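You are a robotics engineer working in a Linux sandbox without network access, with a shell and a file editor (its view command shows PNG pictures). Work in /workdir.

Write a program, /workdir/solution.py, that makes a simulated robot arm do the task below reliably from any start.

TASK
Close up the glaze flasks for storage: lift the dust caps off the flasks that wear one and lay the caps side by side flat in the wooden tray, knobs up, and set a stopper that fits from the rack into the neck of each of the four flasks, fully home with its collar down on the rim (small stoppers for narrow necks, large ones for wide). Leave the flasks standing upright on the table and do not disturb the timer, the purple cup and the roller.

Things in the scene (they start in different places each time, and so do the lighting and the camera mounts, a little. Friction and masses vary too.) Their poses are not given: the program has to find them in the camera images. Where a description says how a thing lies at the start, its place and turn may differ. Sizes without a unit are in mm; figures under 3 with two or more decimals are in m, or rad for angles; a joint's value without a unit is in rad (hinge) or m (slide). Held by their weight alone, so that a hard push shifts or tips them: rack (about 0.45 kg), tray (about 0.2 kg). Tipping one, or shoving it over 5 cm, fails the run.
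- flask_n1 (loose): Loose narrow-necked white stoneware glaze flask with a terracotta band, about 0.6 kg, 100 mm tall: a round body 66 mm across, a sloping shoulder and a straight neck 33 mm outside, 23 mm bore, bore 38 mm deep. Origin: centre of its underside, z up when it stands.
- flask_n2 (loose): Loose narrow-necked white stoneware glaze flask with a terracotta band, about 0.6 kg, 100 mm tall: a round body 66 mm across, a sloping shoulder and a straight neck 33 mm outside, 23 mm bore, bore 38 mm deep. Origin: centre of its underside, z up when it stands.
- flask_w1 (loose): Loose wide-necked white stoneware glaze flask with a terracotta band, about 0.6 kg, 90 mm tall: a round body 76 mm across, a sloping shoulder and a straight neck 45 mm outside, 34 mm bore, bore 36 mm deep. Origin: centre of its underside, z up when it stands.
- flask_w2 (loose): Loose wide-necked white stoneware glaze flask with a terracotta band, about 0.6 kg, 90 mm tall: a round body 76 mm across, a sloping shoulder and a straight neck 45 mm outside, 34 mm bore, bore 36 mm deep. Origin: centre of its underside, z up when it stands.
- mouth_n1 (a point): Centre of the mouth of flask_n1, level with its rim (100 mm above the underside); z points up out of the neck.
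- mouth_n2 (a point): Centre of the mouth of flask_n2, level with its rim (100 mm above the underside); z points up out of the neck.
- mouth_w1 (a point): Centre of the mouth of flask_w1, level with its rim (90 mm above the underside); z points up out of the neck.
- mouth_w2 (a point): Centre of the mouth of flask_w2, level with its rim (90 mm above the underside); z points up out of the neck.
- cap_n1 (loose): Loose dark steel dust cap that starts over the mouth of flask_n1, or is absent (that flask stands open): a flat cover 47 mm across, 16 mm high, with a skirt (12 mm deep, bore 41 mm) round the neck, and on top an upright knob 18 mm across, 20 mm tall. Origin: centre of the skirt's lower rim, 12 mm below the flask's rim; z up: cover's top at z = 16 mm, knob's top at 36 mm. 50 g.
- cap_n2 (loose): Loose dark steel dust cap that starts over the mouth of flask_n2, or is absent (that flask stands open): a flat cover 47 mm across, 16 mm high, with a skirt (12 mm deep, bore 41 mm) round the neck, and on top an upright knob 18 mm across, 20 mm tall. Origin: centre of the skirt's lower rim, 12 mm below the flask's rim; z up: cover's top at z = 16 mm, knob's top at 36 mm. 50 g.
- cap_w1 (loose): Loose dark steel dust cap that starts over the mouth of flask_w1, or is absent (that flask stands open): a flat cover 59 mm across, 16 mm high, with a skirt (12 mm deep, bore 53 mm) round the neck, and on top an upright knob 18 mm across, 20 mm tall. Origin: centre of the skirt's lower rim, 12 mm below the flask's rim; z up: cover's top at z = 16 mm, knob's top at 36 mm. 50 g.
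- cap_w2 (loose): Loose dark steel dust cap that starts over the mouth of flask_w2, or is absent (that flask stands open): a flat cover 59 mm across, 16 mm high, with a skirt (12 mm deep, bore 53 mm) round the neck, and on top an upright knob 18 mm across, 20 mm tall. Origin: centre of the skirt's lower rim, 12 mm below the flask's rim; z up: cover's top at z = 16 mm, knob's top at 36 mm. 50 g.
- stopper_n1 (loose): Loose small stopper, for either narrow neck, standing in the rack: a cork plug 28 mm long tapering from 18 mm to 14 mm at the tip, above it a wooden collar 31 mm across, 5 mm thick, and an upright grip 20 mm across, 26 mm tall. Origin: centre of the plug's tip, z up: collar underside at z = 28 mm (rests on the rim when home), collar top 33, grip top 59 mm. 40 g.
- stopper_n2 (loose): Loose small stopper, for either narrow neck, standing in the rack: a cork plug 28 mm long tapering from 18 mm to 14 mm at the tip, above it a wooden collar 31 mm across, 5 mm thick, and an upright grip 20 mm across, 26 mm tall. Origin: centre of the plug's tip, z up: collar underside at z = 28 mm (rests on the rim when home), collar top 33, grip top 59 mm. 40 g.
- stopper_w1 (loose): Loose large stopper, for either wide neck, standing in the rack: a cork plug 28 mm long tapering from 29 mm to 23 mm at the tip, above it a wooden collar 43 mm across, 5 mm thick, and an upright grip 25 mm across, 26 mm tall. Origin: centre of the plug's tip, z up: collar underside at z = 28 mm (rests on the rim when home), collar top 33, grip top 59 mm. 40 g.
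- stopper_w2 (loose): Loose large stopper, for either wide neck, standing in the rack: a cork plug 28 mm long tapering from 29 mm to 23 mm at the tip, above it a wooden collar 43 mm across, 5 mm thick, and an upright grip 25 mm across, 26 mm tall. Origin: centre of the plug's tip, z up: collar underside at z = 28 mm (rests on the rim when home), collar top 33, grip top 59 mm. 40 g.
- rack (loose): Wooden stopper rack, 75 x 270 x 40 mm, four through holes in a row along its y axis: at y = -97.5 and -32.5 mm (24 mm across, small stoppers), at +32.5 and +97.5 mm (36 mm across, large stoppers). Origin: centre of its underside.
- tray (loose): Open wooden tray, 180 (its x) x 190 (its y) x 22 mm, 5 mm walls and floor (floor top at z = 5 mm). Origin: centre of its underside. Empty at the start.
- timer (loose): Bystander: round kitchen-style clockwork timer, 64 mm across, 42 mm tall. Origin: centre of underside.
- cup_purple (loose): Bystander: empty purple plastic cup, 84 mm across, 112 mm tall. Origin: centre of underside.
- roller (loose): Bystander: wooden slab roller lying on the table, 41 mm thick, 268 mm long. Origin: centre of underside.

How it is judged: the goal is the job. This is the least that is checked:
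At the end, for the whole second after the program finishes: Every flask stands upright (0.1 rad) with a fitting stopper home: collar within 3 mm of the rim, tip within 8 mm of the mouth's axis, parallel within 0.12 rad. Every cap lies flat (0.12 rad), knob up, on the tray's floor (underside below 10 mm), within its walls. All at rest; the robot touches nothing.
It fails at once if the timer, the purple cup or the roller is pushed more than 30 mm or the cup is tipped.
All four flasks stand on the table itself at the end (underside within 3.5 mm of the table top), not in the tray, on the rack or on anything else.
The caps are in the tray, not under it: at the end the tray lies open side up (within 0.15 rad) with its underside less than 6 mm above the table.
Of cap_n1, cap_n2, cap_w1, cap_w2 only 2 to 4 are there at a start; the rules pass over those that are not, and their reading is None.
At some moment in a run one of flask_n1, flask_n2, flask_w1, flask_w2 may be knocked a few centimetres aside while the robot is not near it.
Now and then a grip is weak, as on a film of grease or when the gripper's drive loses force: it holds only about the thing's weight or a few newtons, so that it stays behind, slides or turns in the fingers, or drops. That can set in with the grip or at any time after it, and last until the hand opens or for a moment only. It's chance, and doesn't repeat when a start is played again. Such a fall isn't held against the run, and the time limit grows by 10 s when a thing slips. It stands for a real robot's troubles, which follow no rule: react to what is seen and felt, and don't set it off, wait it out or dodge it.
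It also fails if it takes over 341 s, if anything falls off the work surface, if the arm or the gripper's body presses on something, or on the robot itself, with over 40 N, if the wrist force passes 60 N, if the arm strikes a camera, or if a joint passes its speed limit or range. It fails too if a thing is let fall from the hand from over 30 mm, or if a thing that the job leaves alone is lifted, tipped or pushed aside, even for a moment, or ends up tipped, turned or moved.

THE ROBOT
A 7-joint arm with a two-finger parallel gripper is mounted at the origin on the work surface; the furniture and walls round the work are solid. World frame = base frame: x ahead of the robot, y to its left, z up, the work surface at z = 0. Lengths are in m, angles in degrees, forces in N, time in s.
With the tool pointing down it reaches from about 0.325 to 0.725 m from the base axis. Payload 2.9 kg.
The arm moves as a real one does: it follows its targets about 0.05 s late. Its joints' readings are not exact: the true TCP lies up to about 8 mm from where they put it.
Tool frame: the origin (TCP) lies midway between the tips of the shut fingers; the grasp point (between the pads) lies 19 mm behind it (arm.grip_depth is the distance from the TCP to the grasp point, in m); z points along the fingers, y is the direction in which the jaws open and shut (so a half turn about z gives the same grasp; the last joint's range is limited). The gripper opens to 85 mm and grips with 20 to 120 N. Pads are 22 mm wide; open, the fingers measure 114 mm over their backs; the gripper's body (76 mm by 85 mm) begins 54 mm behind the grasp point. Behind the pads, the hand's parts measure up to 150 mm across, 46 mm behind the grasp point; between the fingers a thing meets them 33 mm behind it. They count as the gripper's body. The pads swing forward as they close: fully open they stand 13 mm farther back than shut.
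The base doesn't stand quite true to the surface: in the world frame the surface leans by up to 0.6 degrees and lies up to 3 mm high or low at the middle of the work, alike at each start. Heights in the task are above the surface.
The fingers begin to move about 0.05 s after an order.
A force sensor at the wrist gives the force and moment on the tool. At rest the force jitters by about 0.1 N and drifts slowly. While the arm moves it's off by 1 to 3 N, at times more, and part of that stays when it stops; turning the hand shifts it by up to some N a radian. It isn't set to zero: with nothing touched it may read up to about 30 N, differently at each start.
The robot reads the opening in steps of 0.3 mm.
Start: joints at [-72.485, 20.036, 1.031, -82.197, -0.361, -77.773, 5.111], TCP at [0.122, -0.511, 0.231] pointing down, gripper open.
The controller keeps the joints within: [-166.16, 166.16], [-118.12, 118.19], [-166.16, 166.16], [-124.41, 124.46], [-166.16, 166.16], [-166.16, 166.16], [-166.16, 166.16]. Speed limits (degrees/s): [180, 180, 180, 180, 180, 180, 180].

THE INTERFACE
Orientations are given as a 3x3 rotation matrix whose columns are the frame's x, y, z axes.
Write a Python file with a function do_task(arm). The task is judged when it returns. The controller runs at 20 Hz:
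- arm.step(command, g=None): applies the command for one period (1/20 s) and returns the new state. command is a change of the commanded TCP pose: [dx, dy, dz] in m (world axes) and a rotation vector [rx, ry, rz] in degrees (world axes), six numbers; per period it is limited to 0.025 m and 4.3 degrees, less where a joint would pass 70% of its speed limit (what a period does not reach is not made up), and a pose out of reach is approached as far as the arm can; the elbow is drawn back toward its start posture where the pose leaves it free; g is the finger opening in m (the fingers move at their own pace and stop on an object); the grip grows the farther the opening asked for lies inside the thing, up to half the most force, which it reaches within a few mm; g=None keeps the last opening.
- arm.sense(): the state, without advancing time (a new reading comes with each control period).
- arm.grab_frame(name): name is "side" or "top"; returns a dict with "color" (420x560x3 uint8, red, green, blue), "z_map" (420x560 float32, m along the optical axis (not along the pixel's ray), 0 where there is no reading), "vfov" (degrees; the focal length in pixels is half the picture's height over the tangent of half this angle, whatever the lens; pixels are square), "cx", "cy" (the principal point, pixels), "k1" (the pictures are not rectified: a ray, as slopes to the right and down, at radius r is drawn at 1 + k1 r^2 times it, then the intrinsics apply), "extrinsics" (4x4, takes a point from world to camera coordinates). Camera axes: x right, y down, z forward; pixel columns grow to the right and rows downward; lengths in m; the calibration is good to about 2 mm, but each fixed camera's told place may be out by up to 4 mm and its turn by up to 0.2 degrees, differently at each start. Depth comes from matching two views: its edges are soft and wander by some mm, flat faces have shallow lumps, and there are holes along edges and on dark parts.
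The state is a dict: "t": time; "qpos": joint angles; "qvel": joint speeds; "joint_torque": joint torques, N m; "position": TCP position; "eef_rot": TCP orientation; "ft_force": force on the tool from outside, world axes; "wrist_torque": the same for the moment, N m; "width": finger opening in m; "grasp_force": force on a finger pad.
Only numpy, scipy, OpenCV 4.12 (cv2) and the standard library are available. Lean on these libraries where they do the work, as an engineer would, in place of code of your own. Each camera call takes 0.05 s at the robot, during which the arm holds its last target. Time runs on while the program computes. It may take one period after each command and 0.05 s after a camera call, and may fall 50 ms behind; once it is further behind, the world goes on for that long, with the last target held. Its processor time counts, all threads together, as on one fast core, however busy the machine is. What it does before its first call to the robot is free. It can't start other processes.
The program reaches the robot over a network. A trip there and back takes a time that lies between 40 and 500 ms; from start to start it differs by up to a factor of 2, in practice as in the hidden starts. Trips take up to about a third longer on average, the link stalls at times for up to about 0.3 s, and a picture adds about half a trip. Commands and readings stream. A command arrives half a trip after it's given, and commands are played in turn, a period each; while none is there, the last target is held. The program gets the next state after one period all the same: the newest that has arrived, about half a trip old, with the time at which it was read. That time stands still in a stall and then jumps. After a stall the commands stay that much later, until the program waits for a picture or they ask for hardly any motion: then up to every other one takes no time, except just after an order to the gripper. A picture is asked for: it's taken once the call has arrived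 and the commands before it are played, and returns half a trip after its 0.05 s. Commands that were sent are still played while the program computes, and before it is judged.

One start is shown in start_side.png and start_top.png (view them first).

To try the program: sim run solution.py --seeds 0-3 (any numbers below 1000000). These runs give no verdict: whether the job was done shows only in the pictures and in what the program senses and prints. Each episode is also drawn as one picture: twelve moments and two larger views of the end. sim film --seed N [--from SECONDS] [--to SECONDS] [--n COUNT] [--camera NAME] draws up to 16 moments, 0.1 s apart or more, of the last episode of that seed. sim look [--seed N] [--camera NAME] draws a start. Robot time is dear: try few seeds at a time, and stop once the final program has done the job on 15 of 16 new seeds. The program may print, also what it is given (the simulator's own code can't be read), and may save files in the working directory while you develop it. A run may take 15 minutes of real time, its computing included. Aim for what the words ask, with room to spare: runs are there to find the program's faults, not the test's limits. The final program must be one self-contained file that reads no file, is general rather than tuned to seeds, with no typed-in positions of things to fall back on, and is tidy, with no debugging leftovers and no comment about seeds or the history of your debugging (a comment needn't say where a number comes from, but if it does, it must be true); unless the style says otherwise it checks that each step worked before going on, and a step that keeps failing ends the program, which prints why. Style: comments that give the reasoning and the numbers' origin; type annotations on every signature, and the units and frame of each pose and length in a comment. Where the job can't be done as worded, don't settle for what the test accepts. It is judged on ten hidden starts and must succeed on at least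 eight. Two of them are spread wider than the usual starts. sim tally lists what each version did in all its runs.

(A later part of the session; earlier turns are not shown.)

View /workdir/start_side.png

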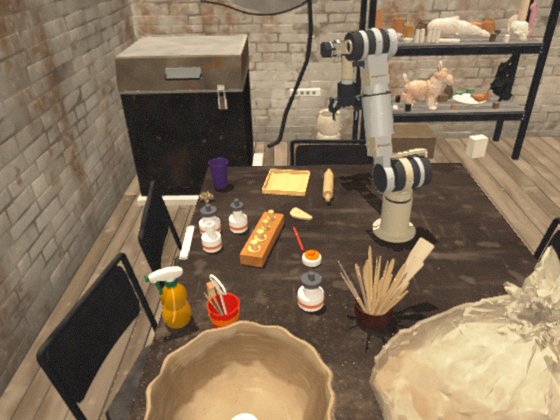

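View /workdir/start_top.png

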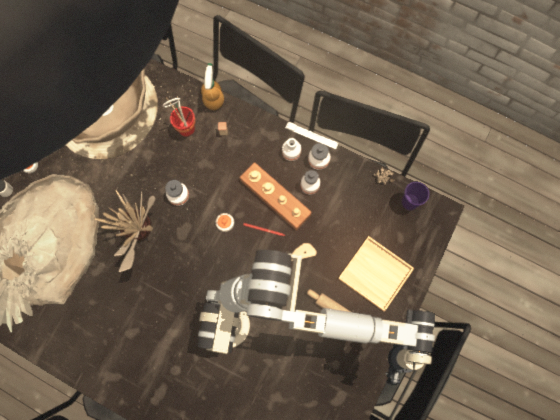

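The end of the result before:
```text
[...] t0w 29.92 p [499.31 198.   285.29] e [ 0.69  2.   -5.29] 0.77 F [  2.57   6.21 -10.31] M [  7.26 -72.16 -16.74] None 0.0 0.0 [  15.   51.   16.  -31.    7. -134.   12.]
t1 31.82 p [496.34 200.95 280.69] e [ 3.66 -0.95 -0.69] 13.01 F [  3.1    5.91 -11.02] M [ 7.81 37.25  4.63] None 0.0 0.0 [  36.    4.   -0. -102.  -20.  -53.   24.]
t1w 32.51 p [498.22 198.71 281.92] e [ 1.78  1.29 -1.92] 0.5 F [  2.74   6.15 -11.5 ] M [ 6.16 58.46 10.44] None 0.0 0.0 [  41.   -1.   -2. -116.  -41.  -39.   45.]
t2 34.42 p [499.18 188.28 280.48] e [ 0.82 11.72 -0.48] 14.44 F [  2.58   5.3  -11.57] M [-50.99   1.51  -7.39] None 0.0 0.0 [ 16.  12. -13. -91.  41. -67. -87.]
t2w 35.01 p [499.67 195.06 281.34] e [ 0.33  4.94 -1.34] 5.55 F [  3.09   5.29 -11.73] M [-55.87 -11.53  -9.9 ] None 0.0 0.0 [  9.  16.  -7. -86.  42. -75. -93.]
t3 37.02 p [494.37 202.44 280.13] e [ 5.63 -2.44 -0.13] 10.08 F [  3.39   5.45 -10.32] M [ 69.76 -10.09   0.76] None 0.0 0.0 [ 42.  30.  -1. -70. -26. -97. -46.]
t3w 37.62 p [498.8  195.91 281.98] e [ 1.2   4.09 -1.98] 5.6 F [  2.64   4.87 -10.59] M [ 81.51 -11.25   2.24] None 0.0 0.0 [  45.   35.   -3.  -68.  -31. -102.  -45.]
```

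```bash
cd /workdir; cat > per.py <<'E'
from __future__ import annotations
from dataclasses import dataclass
from typing import Callable
import cv2, numpy as np
from scipy import ndimage, optimize
Array=np.ndarray
UP=np.array([0,0,1.])
class View:
    def __init__(self, frames, plane=None):
        f=frames[0]
        self.color=np.mean([g['color'] for g in frames],0,dtype=np.float32)
        z=np.array([g['z_map'] for g in frames]); self.depth=z.sum(0)/np.maximum((z>0).sum(0),1)
        h,w=self.depth.shape
        F=h/2/np.tan(np.radians(f['vfov']/2)); self.F=F; self.c=np.array([f['cx'],f['cy']]); self.k1=f['k1']
        self.R,self.t=f['extrinsics'][:3,:3],f['extrinsics'][:3,3]; self.eye=-self.R.T@self.t
        d=(np.dstack(np.meshgrid(np.arange(w),np.arange(h)))-self.c)/F; s=d
        for _ in range(6): s=d/(1+self.k1*(s*s).sum(-1,keepdims=True))
        self.points=self.eye+(np.dstack([s,np.ones((h,w))])*self.depth[...,None])@self.R
        P=self.points[::2,::2].reshape(-1,3); r=np.hypot(P[:,0],P[:,1]); P=P[(r>.2)&(r<.75)&(P[:,0]>0)&(abs(P[:,2])<.025)]
        for _ in range(4):
            A=np.c_[P[:,:2],np.ones(len(P))]; c=np.linalg.lstsq(A,P[:,2],rcond=None)[0]; e=P[:,2]-A@c; P=P[abs(e)<2*e.std()]
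        self.plane=c
        self.points[...,2]-=self.points[...,:2]@c[:2]+c[2]
    def project(self,p):
        p=p+(p[...,:2]@self.plane[:2]+self.plane[2])[...,None]*UP
        c=p@self.R.T+self.t; s=c[...,:2]/c[...,2:]
        return s*(1+self.k1*(s*s).sum(-1,keepdims=True))*self.F+self.c
A=np.linspace(0,2*np.pi,24,endpoint=False)
def faces(view,profile,base,axis):
    u=np.cross(axis,[1,.3,.1]);u/=np.linalg.norm(u); ring=np.outer(np.cos(A),u)+np.outer(np.sin(A),np.cross(axis,u))
    P=np.array(profile)*1e-3
    px=view.project(base+P[:,[0,2],None,None]*axis+P[:,[1,3],None,None]*ring)
    if axis@(view.eye-base)<0: px=px[::-1,::-1]
    out=[]
    for a in px: out+= [a.reshape(-1,2),a[1]]
    return out
SS=4
def cover(polys,lo,n):
    lab=np.zeros((n*SS,n*SS),np.uint8)
    for k,p in enumerate(polys):
        q=np.round((((p-lo)+.5)*SS-.5)*16).astype(np.int32)
        cv2.fillConvexPoly(lab,cv2.convexHull(q),k+1,cv2.LINE_8,4)
    K=len(polys)+1
    cell=np.arange(n*SS)//SS
    c=np.bincount(((cell[:,None]*n+cell)*K+lab).ravel(),minlength=n*n*K).reshape(n,n,K).astype(np.float32)/SS**2
    return cv2.GaussianBlur(c,(0,0),BL).reshape(-1,K)
BL=.6
def fit(view,draw,x0,step,centre,radius):
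    c=view.project(centre); r=radius*view.F/np.linalg.norm(centre-view.eye); n=int(2*r)+2
    lo=np.round(c-n/2).astype(int)
    I=cv2.getRectSubPix(view.color,(n,n),tuple(lo+(n-1)/2)).reshape(-1,3)
    m=(np.hypot(*(np.indices((n,n))-(n-1)/2))<r).ravel(); I=I[m]
    def solve(x):
        Am=cover(draw(x),lo,n)[m]; w=np.ones(len(I))
        for _ in range(3):
            B=Am.T*w; C=np.linalg.solve(B@Am+.05*np.eye(len(B)),B@I+.05*I.mean(0)); e=I-Am@C
            w=1/np.sqrt(1+(e*e).mean(1)/15**2)
        return C,e,Am
    f=lambda x: solve(x)[1].ravel()
    jac=lambda x: np.array([(f(x+d)-f(x-d))/(2*d.sum()) for d in np.diag(step)]).T
    x0=np.array(x0,float)
    r=optimize.least_squares(lambda d:f(x0+d),0*x0,lambda d:jac(x0+d),loss='soft_l1',f_scale=15,x_scale=4*np.array(step),max_nfev=8,ftol=2e-3)
    C,e,Am=solve(x0+r.x); im=np.zeros((2,n*n,3)); im[0,m]=I; im[1,m]=Am@C
    return x0+r.x,r.cost/len(I),C,im.reshape(2*n,n,3)
E
cat > prof.py <<'E'
from per import *; import pickle,time,per
ims=[]
for i,cam,wide,uv in ((5,'side',0,(195+575/7,210+640/7)),(4,'side',0,(185+165/7,205+300/7)),(4,'side',1,(185+808/7,205+590/7)),(2,'side',1,(249,287))):
    d=pickle.load(open(f'data/c{i}.pkl','rb')); v=View(d[cam])
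    p=v.points[int(uv[1]),int(uv[0])]+[0,-.033,0]
    R,r,b,H=(38,22.5,17,90) if wide else (33,16.5,11.5,100)
    def draw(x):
        return faces(v,[(0,R,x[4],R),(x[4],R,x[5],R),(x[5],R,x[2],R),(x[2],R,x[3],r),(x[3],r,H,r),(H,b,H,b)],np.r_[x[:2],0],UP)
    x=[p[0],p[1],44,H-38,14,24]
    for k in range(3): x,c,C,im=fit(v,draw,x,[.001,.001,1,1,1,1],np.r_[x[:2],.045],.065)
    print(x.round(3),c); ims.append(cv2.resize(np.clip(im,0,255).astype('u1')[...,::-1],(350,700),interpolation=0))
cv2.imwrite('pics/z.png',np.hstack(ims))
E
python3 prof.py
```

View /workdir/pics/z.png

```text
[ 0.418  0.379 46.922 63.051 15.876 24.88 ] 273.0990861306318
[ 0.662  0.092 45.72  63.361 14.494 24.331] 539.185344024343
[ 0.345  0.285 40.539 56.805 15.578 24.826] 432.0246916353702
[ 0.487  0.345 42.437 58.215 17.399 25.986] 686.3333407067066
```

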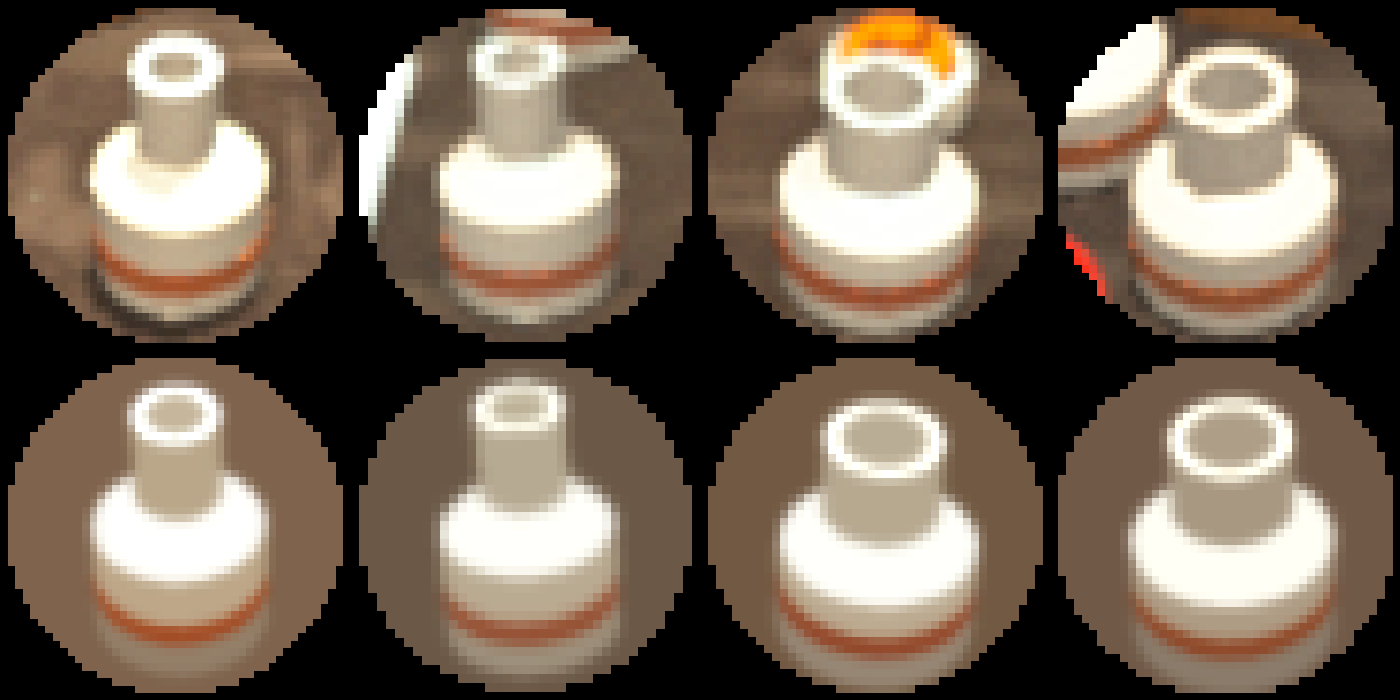

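```bash
cd /workdir; cat > p1.py <<'E'
"""Close up the glaze flasks: dust caps into the tray, a fitting stopper into every neck.

The top camera finds the things by fitting drawn models to its picture.  Camera and arm disagree
by up to a centimetre while a small stopper has 4.5 mm of play, so the arm measures that
disagreement by feeling the flasks' necks with its pads.  The work goes in rounds: survey the
table, do what is left, survey again; the program ends when a survey shows the job done.

Units: m, s, N and rad, unless a name or comment says mm or degrees.  Two frames, both with the
base frame's axes:
  table frame: x, y as the top camera sees them, z the height above the table top;
  arm frame:   the TCP's coordinates as the joint readings give them.
"""
from __future__ import annotations

from dataclasses import dataclass, field
from typing import Any, Callable, Iterator, Sequence

import cv2
import numpy as np
from scipy import ndimage, optimize, spatial
from scipy.spatial.transform import Rotation

Array = np.ndarray
# A turned part as cone sections along its own z axis: (z0, radius0, z1, radius1) in mm.
Profile = list[tuple[float, float, float, float]]

MM = 1e-3
UP = np.array([0.0, 0.0, 1.0])


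class StepFailed(Exception):
    """A step did not work; a new survey and another try may mend it."""


# ---------------------------------------------------------------------------------------------
# The things' dimensions
# ---------------------------------------------------------------------------------------------

@dataclass(frozen=True)
class Size:
    """A flask with its cap and stopper.  All in mm, across or above the flask's underside."""
    name: str
    body: float
    body_top: float  # this and neck_foot: fitted to the side camera's pictures
    neck_foot: float
    neck: float
    bore: float
    rim: float
    cover: float  # the cap's
    tip: float  # this and the rest: the stopper's
    plug: float
    collar: float
    grip: float

    def flask(self) -> Profile:
        """The flask: foot, terracotta band (15 to 25 mm in the pictures), body, shoulder, neck."""
        r, n = self.body / 2, self.neck / 2
        return [(0, r, 15, r), (15, r, 25, r), (25, r, self.body_top, r),
                (self.body_top, r, self.neck_foot, n), (self.neck_foot, n, self.rim, n)]

    def cap(self, z: float = 0.0) -> Profile:
        """The cap, cover and knob, with its skirt's rim at z (mm)."""
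        return [(z, self.cover / 2, z + 16, self.cover / 2), (z + 16, 9, z + 36, 9)]

    def stopper(self, z: float = 0.0) -> Profile:
        """The stopper, plug, collar and grip, with its tip at z (mm)."""
        return [(z, self.tip / 2, z + 28, self.plug / 2),
                (z + 28, self.collar / 2, z + 33, self.collar / 2),
                (z + 33, self.grip / 2, z + 59, self.grip / 2)]


NARROW = Size("narrow", 66, 46, 62, 33, 23, 100, 47, 14, 18, 31, 20)
WIDE = Size("wide", 76, 41, 56, 45, 34, 90, 59, 23, 29, 43, 25)
SIZES = (NARROW, WIDE)

# Lengths in m, in each thing's own frame, from the task's description.
KNOB, COVER_TOP, CAP_TOP, SKIRT, SKIRT_PLAY = 18 * MM, 16 * MM, 36 * MM, 12 * MM, 4 * MM
PLUG, COLLAR_TOP, STOPPER_TOP = 28 * MM, 33 * MM, 59 * MM
RACK = np.array([75, 270, 40]) * MM
RACK_HOLES = ((-97.5 * MM, NARROW), (-32.5 * MM, NARROW), (32.5 * MM, WIDE), (97.5 * MM, WIDE))
TRAY = np.array([185, 185, 22]) * MM  # 180 x 190, taken as square: either way round will do
TRAY_FLOOR = 5 * MM


@dataclass
class Flask:
    """A standing flask: underside's centre in the table frame; open, capped or stoppered."""
    size: Size
    pos: Array
    state: str

    @property
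    def mouth(self) -> Array:
        """The mouth's centre, table frame."""
        return self.pos + self.size.rim * MM * UP


@dataclass
class Piece:
    """A cap or a stopper: its origin and its z axis in the table frame."""
    size: Size
    pos: Array
    axis: Array = field(default_factory=UP.copy)


@dataclass
class Box:
    """The rack or the tray: underside's centre in the table frame, and its turn about z."""
    pos: Array
    yaw: float

    def at(self, x: float, y: float, z: float) -> Array:
        """A point of the box's own frame in the table frame."""
        return self.pos + turn(self.yaw) @ np.array([x, y, z])

    def local(self, p: Array) -> Array:
        """Table-frame points in the box's own frame."""
        return (p - self.pos) @ turn(self.yaw)


def turn(yaw: float) -> Array:
    """The rotation matrix for a turn about the vertical."""
    return Rotation.from_rotvec(yaw * UP).as_matrix()


def apart(a: Array, b: Array) -> Array:
    """Horizontal distance between points."""
    return np.linalg.norm((a - b)[..., :2], axis=-1)


# ---------------------------------------------------------------------------------------------
# Seeing
# ---------------------------------------------------------------------------------------------

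CELL = 3 * MM  # of the maps: about one pixel of the top camera
# The mapped part of the table frame: the arm's reach of 0.725 m with room for a tray or rack.
MAP_X, MAP_Y = np.arange(-0.1, 0.85, CELL), np.arange(-0.8, 0.8, CELL)
MAP = np.stack(np.meshgrid(MAP_X, MAP_Y, 0.0, indexing="ij"), -1)[:, :, 0]
FINE = 4  # models are drawn this much finer than the picture, to place edges within a pixel


class View:
    """The mean of a few frames of one camera, with every pixel's point in the table frame."""

    def __init__(self, frames: list[dict[str, Any]], plane: Array | None = None) -> None:
        """plane: the table top as z = a x + b y + c in the world frame; fitted if None."""
        first = frames[0]
        self.color = np.mean([f["color"] for f in frames], 0, dtype=np.float32)
        depths = np.array([f["z_map"] for f in frames])
        self.depth = depths.sum(0) / np.maximum((depths > 0).sum(0), 1)
        rows, cols = self.depth.shape
        self.focal = rows / 2 / np.tan(np.radians(first["vfov"]) / 2)  # pixels
        self.centre, self.k1 = np.array([first["cx"], first["cy"]]), first["k1"]
        self.rot, self.shift = first["extrinsics"][:3, :3], first["extrinsics"][:3, 3]
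        self.eye = -self.rot.T @ self.shift
        matrix = np.array([[self.focal, 0, first["cx"]], [0, self.focal, first["cy"]], UP])
        pixels = np.dstack(np.meshgrid(np.arange(cols), np.arange(rows))).astype(np.float32)
        slopes = cv2.undistortPoints(pixels.reshape(-1, 1, 2), matrix, (self.k1, 0, 0, 0))
        rays = np.dstack([slopes.reshape(rows, cols, 2), np.ones((rows, cols))])
        self.points = self.eye + (rays * self.depth[..., None]) @ self.rot
        self.plane = self.fit_table() if plane is None else plane
        self.points[..., 2] -= self.points[..., :2] @ self.plane[:2] + self.plane[2]
        # Pixels without a reading end up at the camera, far above anything of interest.
        self.height = self.points[..., 2].astype(np.float32)

    def fit_table(self) -> Array:
        """Fit the table top in front of the robot, shedding what stands on it as outliers."""
        p = self.points[::2, ::2].reshape(-1, 3)
        reach = np.hypot(p[:, 0], p[:, 1])
        p = p[(reach > 0.2) & (reach < 0.75) & (p[:, 0] > 0) & (abs(p[:, 2]) < 0.025)]
        for _ in range(4):
            terms = np.c_[p[:, :2], np.ones(len(p))]
            plane = np.linalg.lstsq(terms, p[:, 2], rcond=None)[0]
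            miss = p[:, 2] - terms @ plane
            p = p[abs(miss) < 2 * miss.std()]
        return plane

    def project(self, p: Array) -> Array:
        """Table-frame points to pixels (column, row)."""
        world = p + (p[..., :2] @ self.plane[:2] + self.plane[2])[..., None] * UP
        cam = world @ self.rot.T + self.shift
        slope = cam[..., :2] / cam[..., 2:]
        bend = 1 + self.k1 * (slope ** 2).sum(-1, keepdims=True)
        return slope * bend * self.focal + self.centre

    def sample(self, image: Array, p: Array) -> Array:
        """The image's values where a 2-D array of table-frame points is seen."""
        return cv2.remap(image.astype(np.float32), self.project(p).astype(np.float32), None,
                         cv2.INTER_LINEAR)

    def height_at(self, p: Array) -> float:
        """The height seen at a table-frame point: the median of 3 x 3 pixels."""
        return float(np.median(cv2.getRectSubPix(self.height, (3, 3), tuple(self.project(p)))))

    def turned_faces(self, profile: Profile, pos: Array, axis: Array = UP) -> list[Array]:
        """A turned part's faces in pixels, far to near: each section's side, then its near end."""
        across = np.linalg.svd(axis[None])[2][1:]
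        angles = np.linspace(0, 2 * np.pi, 24, endpoint=False)
        ring = np.c_[np.cos(angles), np.sin(angles)] @ across
        ends = np.reshape(profile, (-1, 2, 2, 1, 1)) * MM
        rings = self.project(pos + ends[:, :, 0] * axis + ends[:, :, 1] * ring)
        if axis @ (self.eye - pos) < 0:
            rings = rings[::-1, ::-1]
        return [face for pair in rings for face in (pair.reshape(-1, 2), pair[1])]

    def box_faces(self, box: Box, size: Array) -> list[Array]:
        """A box's faces in pixels: its outline, then its top."""
        corners = self.project(np.array([box.at(*(size * (x, y, z))) for z in (0, 1)
                                         for x in (-0.5, 0.5) for y in (-0.5, 0.5)]))
        return [corners, corners[4:]]

    def fit(self, draw: Callable[[Array], list[Array]], guess: Sequence[float],
            steps: Sequence[float], middle: Array, radius: float) -> tuple[Array, float, Array]:
        """Move a drawn model until it matches the picture within radius of middle (table frame).

        Every face gets the flat colour that suits it best, so the lighting need not be known.
        steps: a change of each parameter that moves the drawing by about a third of a pixel.
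        Returns the parameters, the misfit per pixel, and the colours (background, then faces).
        """
        n = int(2 * radius * self.focal / np.linalg.norm(middle - self.eye)) + 1
        corner = np.round(self.project(middle) - n / 2)
        inside = np.hypot(*(np.indices((n, n)) - (n - 1) / 2)).ravel() < n / 2
        seen = cv2.getRectSubPix(self.color, (n, n), tuple(corner + (n - 1) / 2))
        seen = seen.reshape(-1, 3)[inside]
        coarse = np.arange(n * FINE) // FINE
        pixel_of = coarse[:, None] * n + coarse
        outlier = 15.0  # grey levels; about the grain of the table top

        def paint(change: Array) -> tuple[Array, Array]:
            """The faces' colours and what they leave unexplained."""
            faces = draw(guess + change)
            labels = np.zeros(pixel_of.shape, np.uint8)
            for label, face in enumerate(faces, 1):
                points = np.round(((face - corner + 0.5) * FINE - 0.5) * 16).astype(np.int32)
                cv2.fillConvexPoly(labels, cv2.convexHull(points), label, shift=4)
            k = len(faces) + 1
            share = np.bincount((pixel_of * k + labels).ravel(), minlength=n * n * k) / FINE ** 2
            share = cv2.GaussianBlur(share.reshape(n, n, k), (0, 0), 0.6)  # the lens's blur
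            share, weight = share.reshape(-1, k)[inside], np.ones(len(seen))
            for _ in range(3):  # reweighted; the small ridge term covers hidden faces
                lhs = share.T * weight
                colors = np.linalg.solve(lhs @ share + 0.05 * np.eye(k),
                                         lhs @ seen + 0.05 * seen.mean(0))
                miss = seen - share @ colors
                weight = 1 / np.sqrt(1 + (miss ** 2).mean(1) / outlier ** 2)
            return colors, miss.ravel()

        def slopes(change: Array) -> Array:
            """The Jacobian, by steps large enough to show in the drawing."""
            return np.array([(paint(change + d)[1] - paint(change - d)[1]) / (2 * d.sum())
                             for d in np.diag(steps)]).T

        best = optimize.least_squares(lambda change: paint(change)[1], np.zeros(len(steps)),
                                      slopes, loss="soft_l1", f_scale=outlier,
                                      x_scale=4 * np.array(steps), max_nfev=8, ftol=3e-3)
        return guess + best.x, best.cost / len(seen), paint(best.x)[0]

    def fit_upright(self, profile: Profile, pos: Array, radius: float) -> tuple[Array, float, Array]:
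        """Fit x and y of an upright turned part near pos (table frame); returns as fit does."""
        middle = pos + (profile[0][0] + profile[-1][2]) / 2 * MM * UP
        xy, misfit, colors = self.fit(lambda q: self.turned_faces(profile, np.r_[q, pos[2]]),
                                      pos[:2], (MM, MM), middle, radius)
        return np.r_[xy, pos[2]], misfit, colors

    def bright(self) -> float:
        """The grey level that parts white glaze and pale wood from the dark table top."""
        return float(np.median(self.color[abs(self.height) < 5 * MM].max(1)) + 255) / 2


def peaks(points: Array, blur: float, least: float) -> Array:
    """Table-frame spots (z = 0) where the points crowd: at least `least` of them within blur."""
    edges = [np.r_[axis, axis[-1] + CELL] - CELL / 2 for axis in (MAP_X, MAP_Y)]
    count = np.histogram2d(points[:, 0], points[:, 1], edges)[0]
    sigma = blur / CELL
    count = cv2.GaussianBlur(count, (0, 0), sigma) * 2 * np.pi * sigma ** 2
    return MAP[(count == ndimage.maximum_filter(count, int(4 * sigma))) & (count > least)]


def find_flasks(view: View) -> list[Flask]:
    """The four flasks: things of a neck's height over a white shoulder."""
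    white = view.color.min(2) > view.bright()
    shoulders = view.points[white & (view.height > 0.03) & (view.height < 0.08)]
    necks = view.points[(view.height > 0.072) & (view.height < 0.135)]
    found = []
    for spot in peaks(necks, 15 * MM, 20):
        if (apart(shoulders, spot) < 0.04).sum() < 30:  # a capped flask shows some 100 pixels
            continue
        fits = []
        for size in SIZES:
            tops = {"open": [(size.rim, size.bore / 2, size.rim, size.bore / 2)],
                    "capped": size.cap(size.rim - SKIRT / MM),
                    "stoppered": size.stopper(size.rim - PLUG / MM)[1:]}
            for state, top in tops.items():
                profile = size.flask() + top
                xy, misfit, colors = view.fit(
                    lambda q: view.turned_faces(profile, np.r_[q, 0]), spot[:2], (MM, MM),
                    spot + 0.06 * UP, 0.052)
                fits.append((misfit, Flask(size, np.r_[xy, 0], state), colors))
        fits.sort(key=lambda f: f[0])
        DBG(spot, [(f[1].size.name[0], f[1].state[0], round(f[0])) for f in fits], fits[0][2][[7, -1]].round(), fits[0][1].pos.round(4))
        found.append(fits[0][:2])
    return [f for _, f in found]


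def find_box(view: View, mask: Array, size: Array) -> tuple[Box, float]:
    """The rectangle that best covers the mask, and how well (1 is perfect)."""
    # The picture is flattened at the height of the box's top; every second cell is enough here.
    grid = MAP[::2, ::2]
    flat = view.sample(mask, grid + size[2] * UP)
    half = int(np.hypot(*size[:2]) / 4 / CELL) + 4
    offsets = np.dstack([*(np.indices((2 * half + 1,) * 2) - half) * 2 * CELL,
                         np.zeros((2 * half + 1,) * 2)])
    best = (-np.inf, grid[0, 0], 0.0)
    for yaw in np.radians(np.arange(0, 180, 4)):
        beyond = (abs(offsets @ turn(yaw)) - size / 2)[..., :2].max(-1)
        within, border = beyond < 0, (beyond > 0) & (beyond < 0.015)
        score = cv2.filter2D(flat, -1, within / within.sum() - border / border.sum())
        if score.max() > best[0]:
            best = (float(score.max()), grid.reshape(-1, 3)[score.argmax()], yaw)
    score, pos, yaw = best
    pose = view.fit(lambda q: view.box_faces(Box(np.r_[q[:2], 0], q[2]), size), np.r_[pos[:2], yaw],
                    (MM, MM, 0.01), pos + size[2] * UP, np.hypot(*size[:2]) / 2 + 0.01)[0]
    return Box(np.r_[pose[:2], 0], pose[2]), score
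DBG=print
E
cat > t1.py <<'E'
from p1 import *; import pickle,time
cv2.setNumThreads(1)
np.set_printoptions(precision=4,suppress=True,linewidth=200)
ims=[]
for i in range(6):
    d=pickle.load(open(f'data/c{i}.pkl','rb')); t=time.process_time(); v=View(d['top']); t1=time.process_time()
    fl=find_flasks(v); t2=time.process_time()
    b=v.bright(); c=v.color; wood=(c[...,0]>b)
    rack,s1=find_box(v,wood&(c[...,0]-c[...,2]>40)&(v.height>.02)&(v.height<.085),RACK)
    tray,s2=find_box(v,wood&(v.height<.03)&(v.height>-.015),TRAY); t3=time.process_time()
    print(i,b,rack,s1,tray,s2,t1-t,t2-t1,t3-t2)
    im=cv2.resize(c.astype('u1')[...,::-1],None,fx=3,fy=3,interpolation=cv2.INTER_CUBIC)
    def pl(p): cv2.polylines(im,[cv2.convexHull(((p+.5)*3-.5).round().astype('i4'))],True,(0,255,0))
    pl(v.box_faces(rack,RACK)[1]);pl(v.box_faces(tray,TRAY)[1])
    for y,_ in RACK_HOLES:
        r=[v.fit_upright(s.stopper()[1:],rack.at(0,y,.012),.028) for s in SIZES]; k=int(r[1][1]<r[0][1])
        print('   ',[round(a[1]) for a in r],(rack.local(r[k][0])-[0,y,0])*1e3,r[k][2][[0,2,4]].round().ravel(),v.height_at(r[k][0]+.059*UP))
        pl(v.turned_faces(SIZES[k].stopper()[1:],r[k][0])[1])
    for f in fl: pl(v.turned_faces(f.size.flask(),f.pos)[5])
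    ims.append(im[330:990,600:1300])
cv2.imwrite('pics/z.png',np.vstack([np.hstack(ims[:3]),np.hstack(ims[3:])]))
E
OMP_NUM_THREADS=1 python3 t1.py
```

View /workdir/pics/z.png

```text
[0.359 0.322 0.   ] [('w', 'c', 316), ('w', 's', 419), ('w', 'o', 458), ('n', 'c', 615), ('n', 's', 617), ('n', 'o', 629)] [[220. 211. 188.]
 [163. 157. 147.]] [0.3612 0.3271 0.    ]
[0.551 0.079 0.   ] [('n', 'c', 299), ('n', 's', 384), ('n', 'o', 429), ('w', 's', 597), ('w', 'o', 615), ('w', 'c', 633)] [[242. 236. 218.]
 [158. 152. 143.]] [0.5616 0.0859 0.    ]
[0.644 0.187 0.   ] [('n', 'c', 365), ('n', 's', 430), ('n', 'o', 468), ('w', 's', 484), ('w', 'o', 556), ('w', 'c', 574)] [[233. 226. 207.]
 [156. 150. 140.]] [0.6491 0.193  0.    ]
[ 0.647 -0.116  0.   ] [('w', 'c', 293), ('w', 's', 448), ('w', 'o', 473), ('n', 'c', 581), ('n', 's', 726), ('n', 'o', 746)] [[247. 243. 229.]
 [152. 147. 138.]] [ 0.6556 -0.1174  0.    ]
0 173.0 Box(pos=array([0.4555, 0.0528, 0.    ]), yaw=np.float64(0.48571349311345124)) 0.8798134326934814 Box(pos=array([ 0.4498, -0.3142,  0.    ]), yaw=np.float64(1.717614412415256)) 0.8349144458770752 0.06373805199999993 0.9690136750000001 0.6051306839999997
    [113, 163] [ 1.6823 -0.4548 12.    ] [251. 196. 130. 256. 237. 176. 257. 251. 200.] 0.06549680233001709
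    [180, 211] [ 0.8661 -0.5239 12.    ] [252. 197. 131. 249. 227. 169. 257. 249. 198.] 0.06564067304134369
    [254, 120] [ 0.0178 -0.0177 12.    ] [251. 192. 127. 257. 248. 192. 256. 249. 200.] 0.06855729967355728
    [245, 137] [ 1.3757 -0.953  12.    ] [251. 193. 128. 256. 244. 188. 257. 249. 201.] 0.0683722272515297
[0.434 0.256 0.   ] [('w', 'c', 387), ('w', 's', 504), ('w', 'o', 534), ('n', 'c', 736), ('n', 's', 854), ('n', 'o', 926)] [[236. 225. 203.]
 [171. 166. 158.]] [0.436  0.2649 0.    ]
[0.581 0.064 0.   ] [('w', 'o', 539), ('w', 's', 539), ('w', 'c', 700), ('n', 'c', 901), ('n', 's', 1141), ('n', 'o', 1178)] [[253. 249. 238.]
 [136. 128. 111.]] [0.5882 0.0729 0.    ]
[ 0.62 -0.08  0.  ] [('n', 'c', 371), ('n', 's', 468), ('n', 'o', 521), ('w', 's', 682), ('w', 'c', 725), ('w', 'o', 727)] [[250. 246. 235.]
 [152. 148. 141.]] [ 0.6276 -0.0769  0.    ]
[0.647 0.148 0.   ] [('n', 'o', 367), ('n', 's', 440), ('w', 'c', 598), ('n', 'c', 622), ('w', 's', 678), ('w', 'o', 702)] [[254. 250. 238.]
 [165. 155. 133.]] [0.6499 0.1511 0.    ]
1 172.8333282470703 Box(pos=array([ 0.4558, -0.0272,  0.    ]), yaw=np.float64(-0.004127692039405065)) 0.8689318895339966 Box(pos=array([ 0.5233, -0.3802,  0.    ]), yaw=np.float64(0.13193402929939835)) 0.863369882106781 0.055151068999999886 0.8647881700000002 0.5415644519999998
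    [319, 335] [ 1.4076  2.3198 12.    ] [252. 212. 136. 238. 207. 147. 257. 257. 212.] 0.055745288729667664
    [314, 323] [ 0.5434  1.3985 12.    ] [252. 210. 134. 240. 217. 157. 257. 257. 210.] 0.06378829479217529
    [419, 347] [ 0.158  -0.0013 12.    ] [254. 215. 137. 251. 244. 192. 257. 256. 215.] 0.06724438071250916
    [451, 361] [ 0.7122  0.335  12.    ] [254. 213. 136. 251. 243. 194. 258. 257. 217.] 0.06727293878793716
[0.479 0.331 0.   ] [('w', 'o', 182), ('w', 's', 267), ('w', 'c', 549), ('n', 'c', 630), ('n', 's', 837), ('n', 'o', 909)] [[261. 258. 249.]
 [140. 129. 115.]] [0.4863 0.3424 0.    ]
[0.545 0.262 0.   ] [('w', 'o', 183), ('w', 's', 247), ('w', 'c', 484), ('n', 'c', 608), ('n', 's', 825), ('n', 'o', 901)] [[260. 258. 248.]
 [143. 131. 117.]] [0.5585 0.2669 0.    ]
[ 0.59  -0.077  0.   ] [('n', 'c', 119), ('n', 's', 250), ('n', 'o', 289), ('w', 'c', 523), ('w', 's', 540), ('w', 'o', 592)] [[258. 253. 239.]
 [139. 134. 128.]] [ 0.5958 -0.0776  0.    ]
[0.596 0.679 0.   ] [('n', 'c', 720), ('w', 'c', 762), ('w', 'o', 778), ('n', 's', 784), ('n', 'o', 788), ('w', 's', 799)] [[195. 164. 131.]
 [123.  99.  77.]] [0.6013 0.6955 0.    ]
[ 0.62  -0.185  0.   ] [('n', 'c', 115), ('n', 's', 263), ('n', 'o', 294), ('w', 'c', 524), ('w', 's', 557), ('w', 'o', 612)] [[256. 251. 237.]
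 [138. 133. 128.]] [ 0.6227 -0.1855  0.    ]
2 172.6666717529297 Box(pos=array([0.4696, 0.0648, 0.    ]), yaw=np.float64(3.0119904472165855)) 0.8699973821640015 Box(pos=array([ 0.4517, -0.3439,  0.    ]), yaw=np.float64(3.0913717615343885)) 0.8372709155082703 0.05547959099999966 1.102017251 0.5929179540000007
    [316, 94] [-0.5804  0.5962 12.    ] [241. 174. 114. 260. 259. 205. 256. 251. 204.] 0.06277600675821304
    [221, 65] [-1.5221  0.9288 12.    ] [246. 183. 119. 258. 254. 201. 256. 252. 208.] 0.06672899425029755
    [32, 124] [-0.6189 -0.1194 12.    ] [248. 188. 124. 263. 260. 195. 257. 254. 207.] 0.060163579881191254
    [31, 108] [-0.5883  0.7711 12.    ] [248. 186. 123. 262. 261. 199. 256. 253. 206.] 0.06765425950288773
[0.377 0.217 0.   ] [('w', 'c', 276), ('w', 's', 428), ('w', 'o', 440), ('n', 'c', 576), ('n', 's', 658), ('n', 'o', 670)] [[255. 251. 236.]
 [150. 146. 133.]] [0.3811 0.22   0.    ]
[ 0.566 -0.035  0.   ] [('n', 'o', 257), ('n', 's', 295), ('n', 'c', 460), ('w', 'c', 542), ('w', 's', 622), ('w', 'o', 646)] [[259. 256. 241.]
 [170. 157. 131.]] [ 0.5696 -0.0338  0.    ]
[0.656 0.115 0.   ] [('n', 'c', 739), ('n', 's', 867), ('n', 'o', 909), ('w', 'c', 1079), ('w', 's', 1135), ('w', 'o', 1135)] [[246. 239. 220.]
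 [153. 149. 135.]] [0.6633 0.1183 0.    ]
[ 0.677 -0.026  0.   ] [('w', 'o', 1356), ('w', 's', 1374), ('w', 'c', 1485), ('n', 's', 1617), ('n', 'c', 1648), ('n', 'o', 1710)] [[257. 254. 241.]
 [145. 133. 111.]] [ 0.6715 -0.0302  0.    ]
3 171.8333282470703 Box(pos=array([ 0.4563, -0.0498,  0.    ]), yaw=np.float64(3.0573651291643404)) 0.8582291603088379 Box(pos=array([ 0.4239, -0.357 ,  0.    ]), yaw=np.float64(1.751558326136796)) 0.8248428106307983 0.04609204800000022 0.7669542099999997 0.5086255050000004
    [257, 103] [-0.0437 -0.7594 12.    ] [251. 185. 118. 256. 251. 183. 256. 252. 191.] 0.06606265902519226
    [281, 125] [ 0.1188 -0.7871 12.    ] [252. 189. 121. 256. 252. 185. 256. 252. 193.] 0.06664452701807022
    [119, 144] [-0.7465  0.6914 12.    ] [252. 186. 120. 248. 222. 151. 257. 250. 182.] 0.06703948974609375
    [161, 177] [-0.0294  0.3465 12.    ] [251. 182. 117. 248. 230. 158. 257. 248. 181.] 0.0644390806555748
[0.338 0.277 0.   ] [('w', 'o', 254), ('w', 's', 350), ('w', 'c', 568), ('n', 'c', 736), ('n', 's', 873), ('n', 'o', 934)] [[260. 261. 256.]
 [118. 113. 104.]] [0.3401 0.2893 0.    ]
[ 0.548 -0.089  0.   ] [('n', 'c', 182), ('n', 's', 295), ('n', 'o', 338), ('w', 's', 598), ('w', 'o', 621), ('w', 'c', 679)] [[258. 256. 243.]
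 [159. 157. 142.]] [ 0.5566 -0.0879  0.    ]
[0.656 0.094 0.   ] [('n', 'o', 620), ('n', 's', 685), ('n', 'c', 915), ('w', 's', 1136), ('w', 'o', 1181), ('w', 'c', 1384)] [[261. 261. 255.]
 [147. 142. 130.]] [0.6551 0.0968 0.    ]
[ 0.665 -0.08   0.   ] [('w', 'c', 220), ('w', 's', 429), ('w', 'o', 453), ('n', 'c', 696), ('n', 'o', 787), ('n', 's', 809)] [[258. 256. 243.]
 [157. 155. 139.]] [ 0.6689 -0.0832  0.    ]
4 175.3333282470703 Box(pos=array([0.4639, 0.0893, 0.    ]), yaw=np.float64(2.9979171992706406)) 0.8534718155860901 Box(pos=array([ 0.5253, -0.3687,  0.    ]), yaw=np.float64(3.0667910722016503)) 0.8580739498138428 0.04694894199999933 0.8681852700000006 0.6142373390000007
    [141, 67] [-0.6172  1.879  12.    ] [254. 225. 147. 259. 260. 205. 256. 256. 219.] 0.069864921271801
    [111, 71] [-0.2457 -0.0335 12.    ] [254. 227. 148. 259. 259. 205. 256. 255. 216.] 0.06452564895153046
    [45, 124] [ 0.3207  0.3684 12.    ] [254. 225. 148. 265. 265. 198. 256. 255. 207.] 0.06457459181547165
    [48, 125] [-0.097   0.8936 12.    ] [254. 224. 147. 259. 263. 206. 256. 254. 207.] 0.06112392619252205
[0.419 0.379 0.   ] [('n', 'o', 150), ('n', 's', 215), ('n', 'c', 432), ('w', 's', 643), ('w', 'o', 662), ('w', 'c', 902)] [[261. 262. 257.]
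 [158. 147. 131.]] [0.4188 0.3803 0.    ]
[0.56  0.217 0.   ] [('w', 'c', 149), ('w', 's', 372), ('w', 'o', 375), ('n', 'c', 513), ('n', 's', 729), ('n', 'o', 749)] [[262. 263. 256.]
 [152. 141. 129.]] [0.5673 0.2247 0.    ]
[ 0.617 -0.089  0.   ] [('w', 'c', 150), ('w', 's', 343), ('w', 'o', 373), ('n', 'c', 511), ('n', 's', 717), ('n', 'o', 735)] [[261. 261. 253.]
 [152. 140. 128.]] [ 0.624  -0.0884  0.    ]
[0.617 0.133 0.   ] [('n', 'o', 204), ('n', 's', 233), ('n', 'c', 410), ('w', 'c', 591), ('w', 's', 616), ('w', 'o', 664)] [[262. 262. 257.]
 [161. 151. 135.]] [0.6226 0.1327 0.    ]
5 178.0 Box(pos=array([0.4899, 0.1019, 0.    ]), yaw=np.float64(0.45364286268142384)) 0.8795080780982971 Box(pos=array([ 0.5455, -0.3946,  0.    ]), yaw=np.float64(3.0155822347875323)) 0.8553834557533264 0.0470073890000009 0.8336088489999991 0.5875030180000014
    [82, 160] [ 0.9566 -0.13   12.    ] [253. 200. 125. 260. 257. 186. 256. 253. 196.] 0.062417689710855484
    [79, 139] [ 0.9594 -0.6999 12.    ] [253. 198. 124. 263. 260. 192. 256. 252. 195.] 0.052834972739219666
    [232, 104] [ 0.9393 -0.5801 12.    ] [251. 191. 119. 258. 259. 199. 255. 254. 203.] 0.06598536670207977
    [203, 85] [ 0.0419  0.4202 12.    ] [252. 194. 121. 259. 260. 201. 255. 253. 203.] 0.06765318661928177
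```

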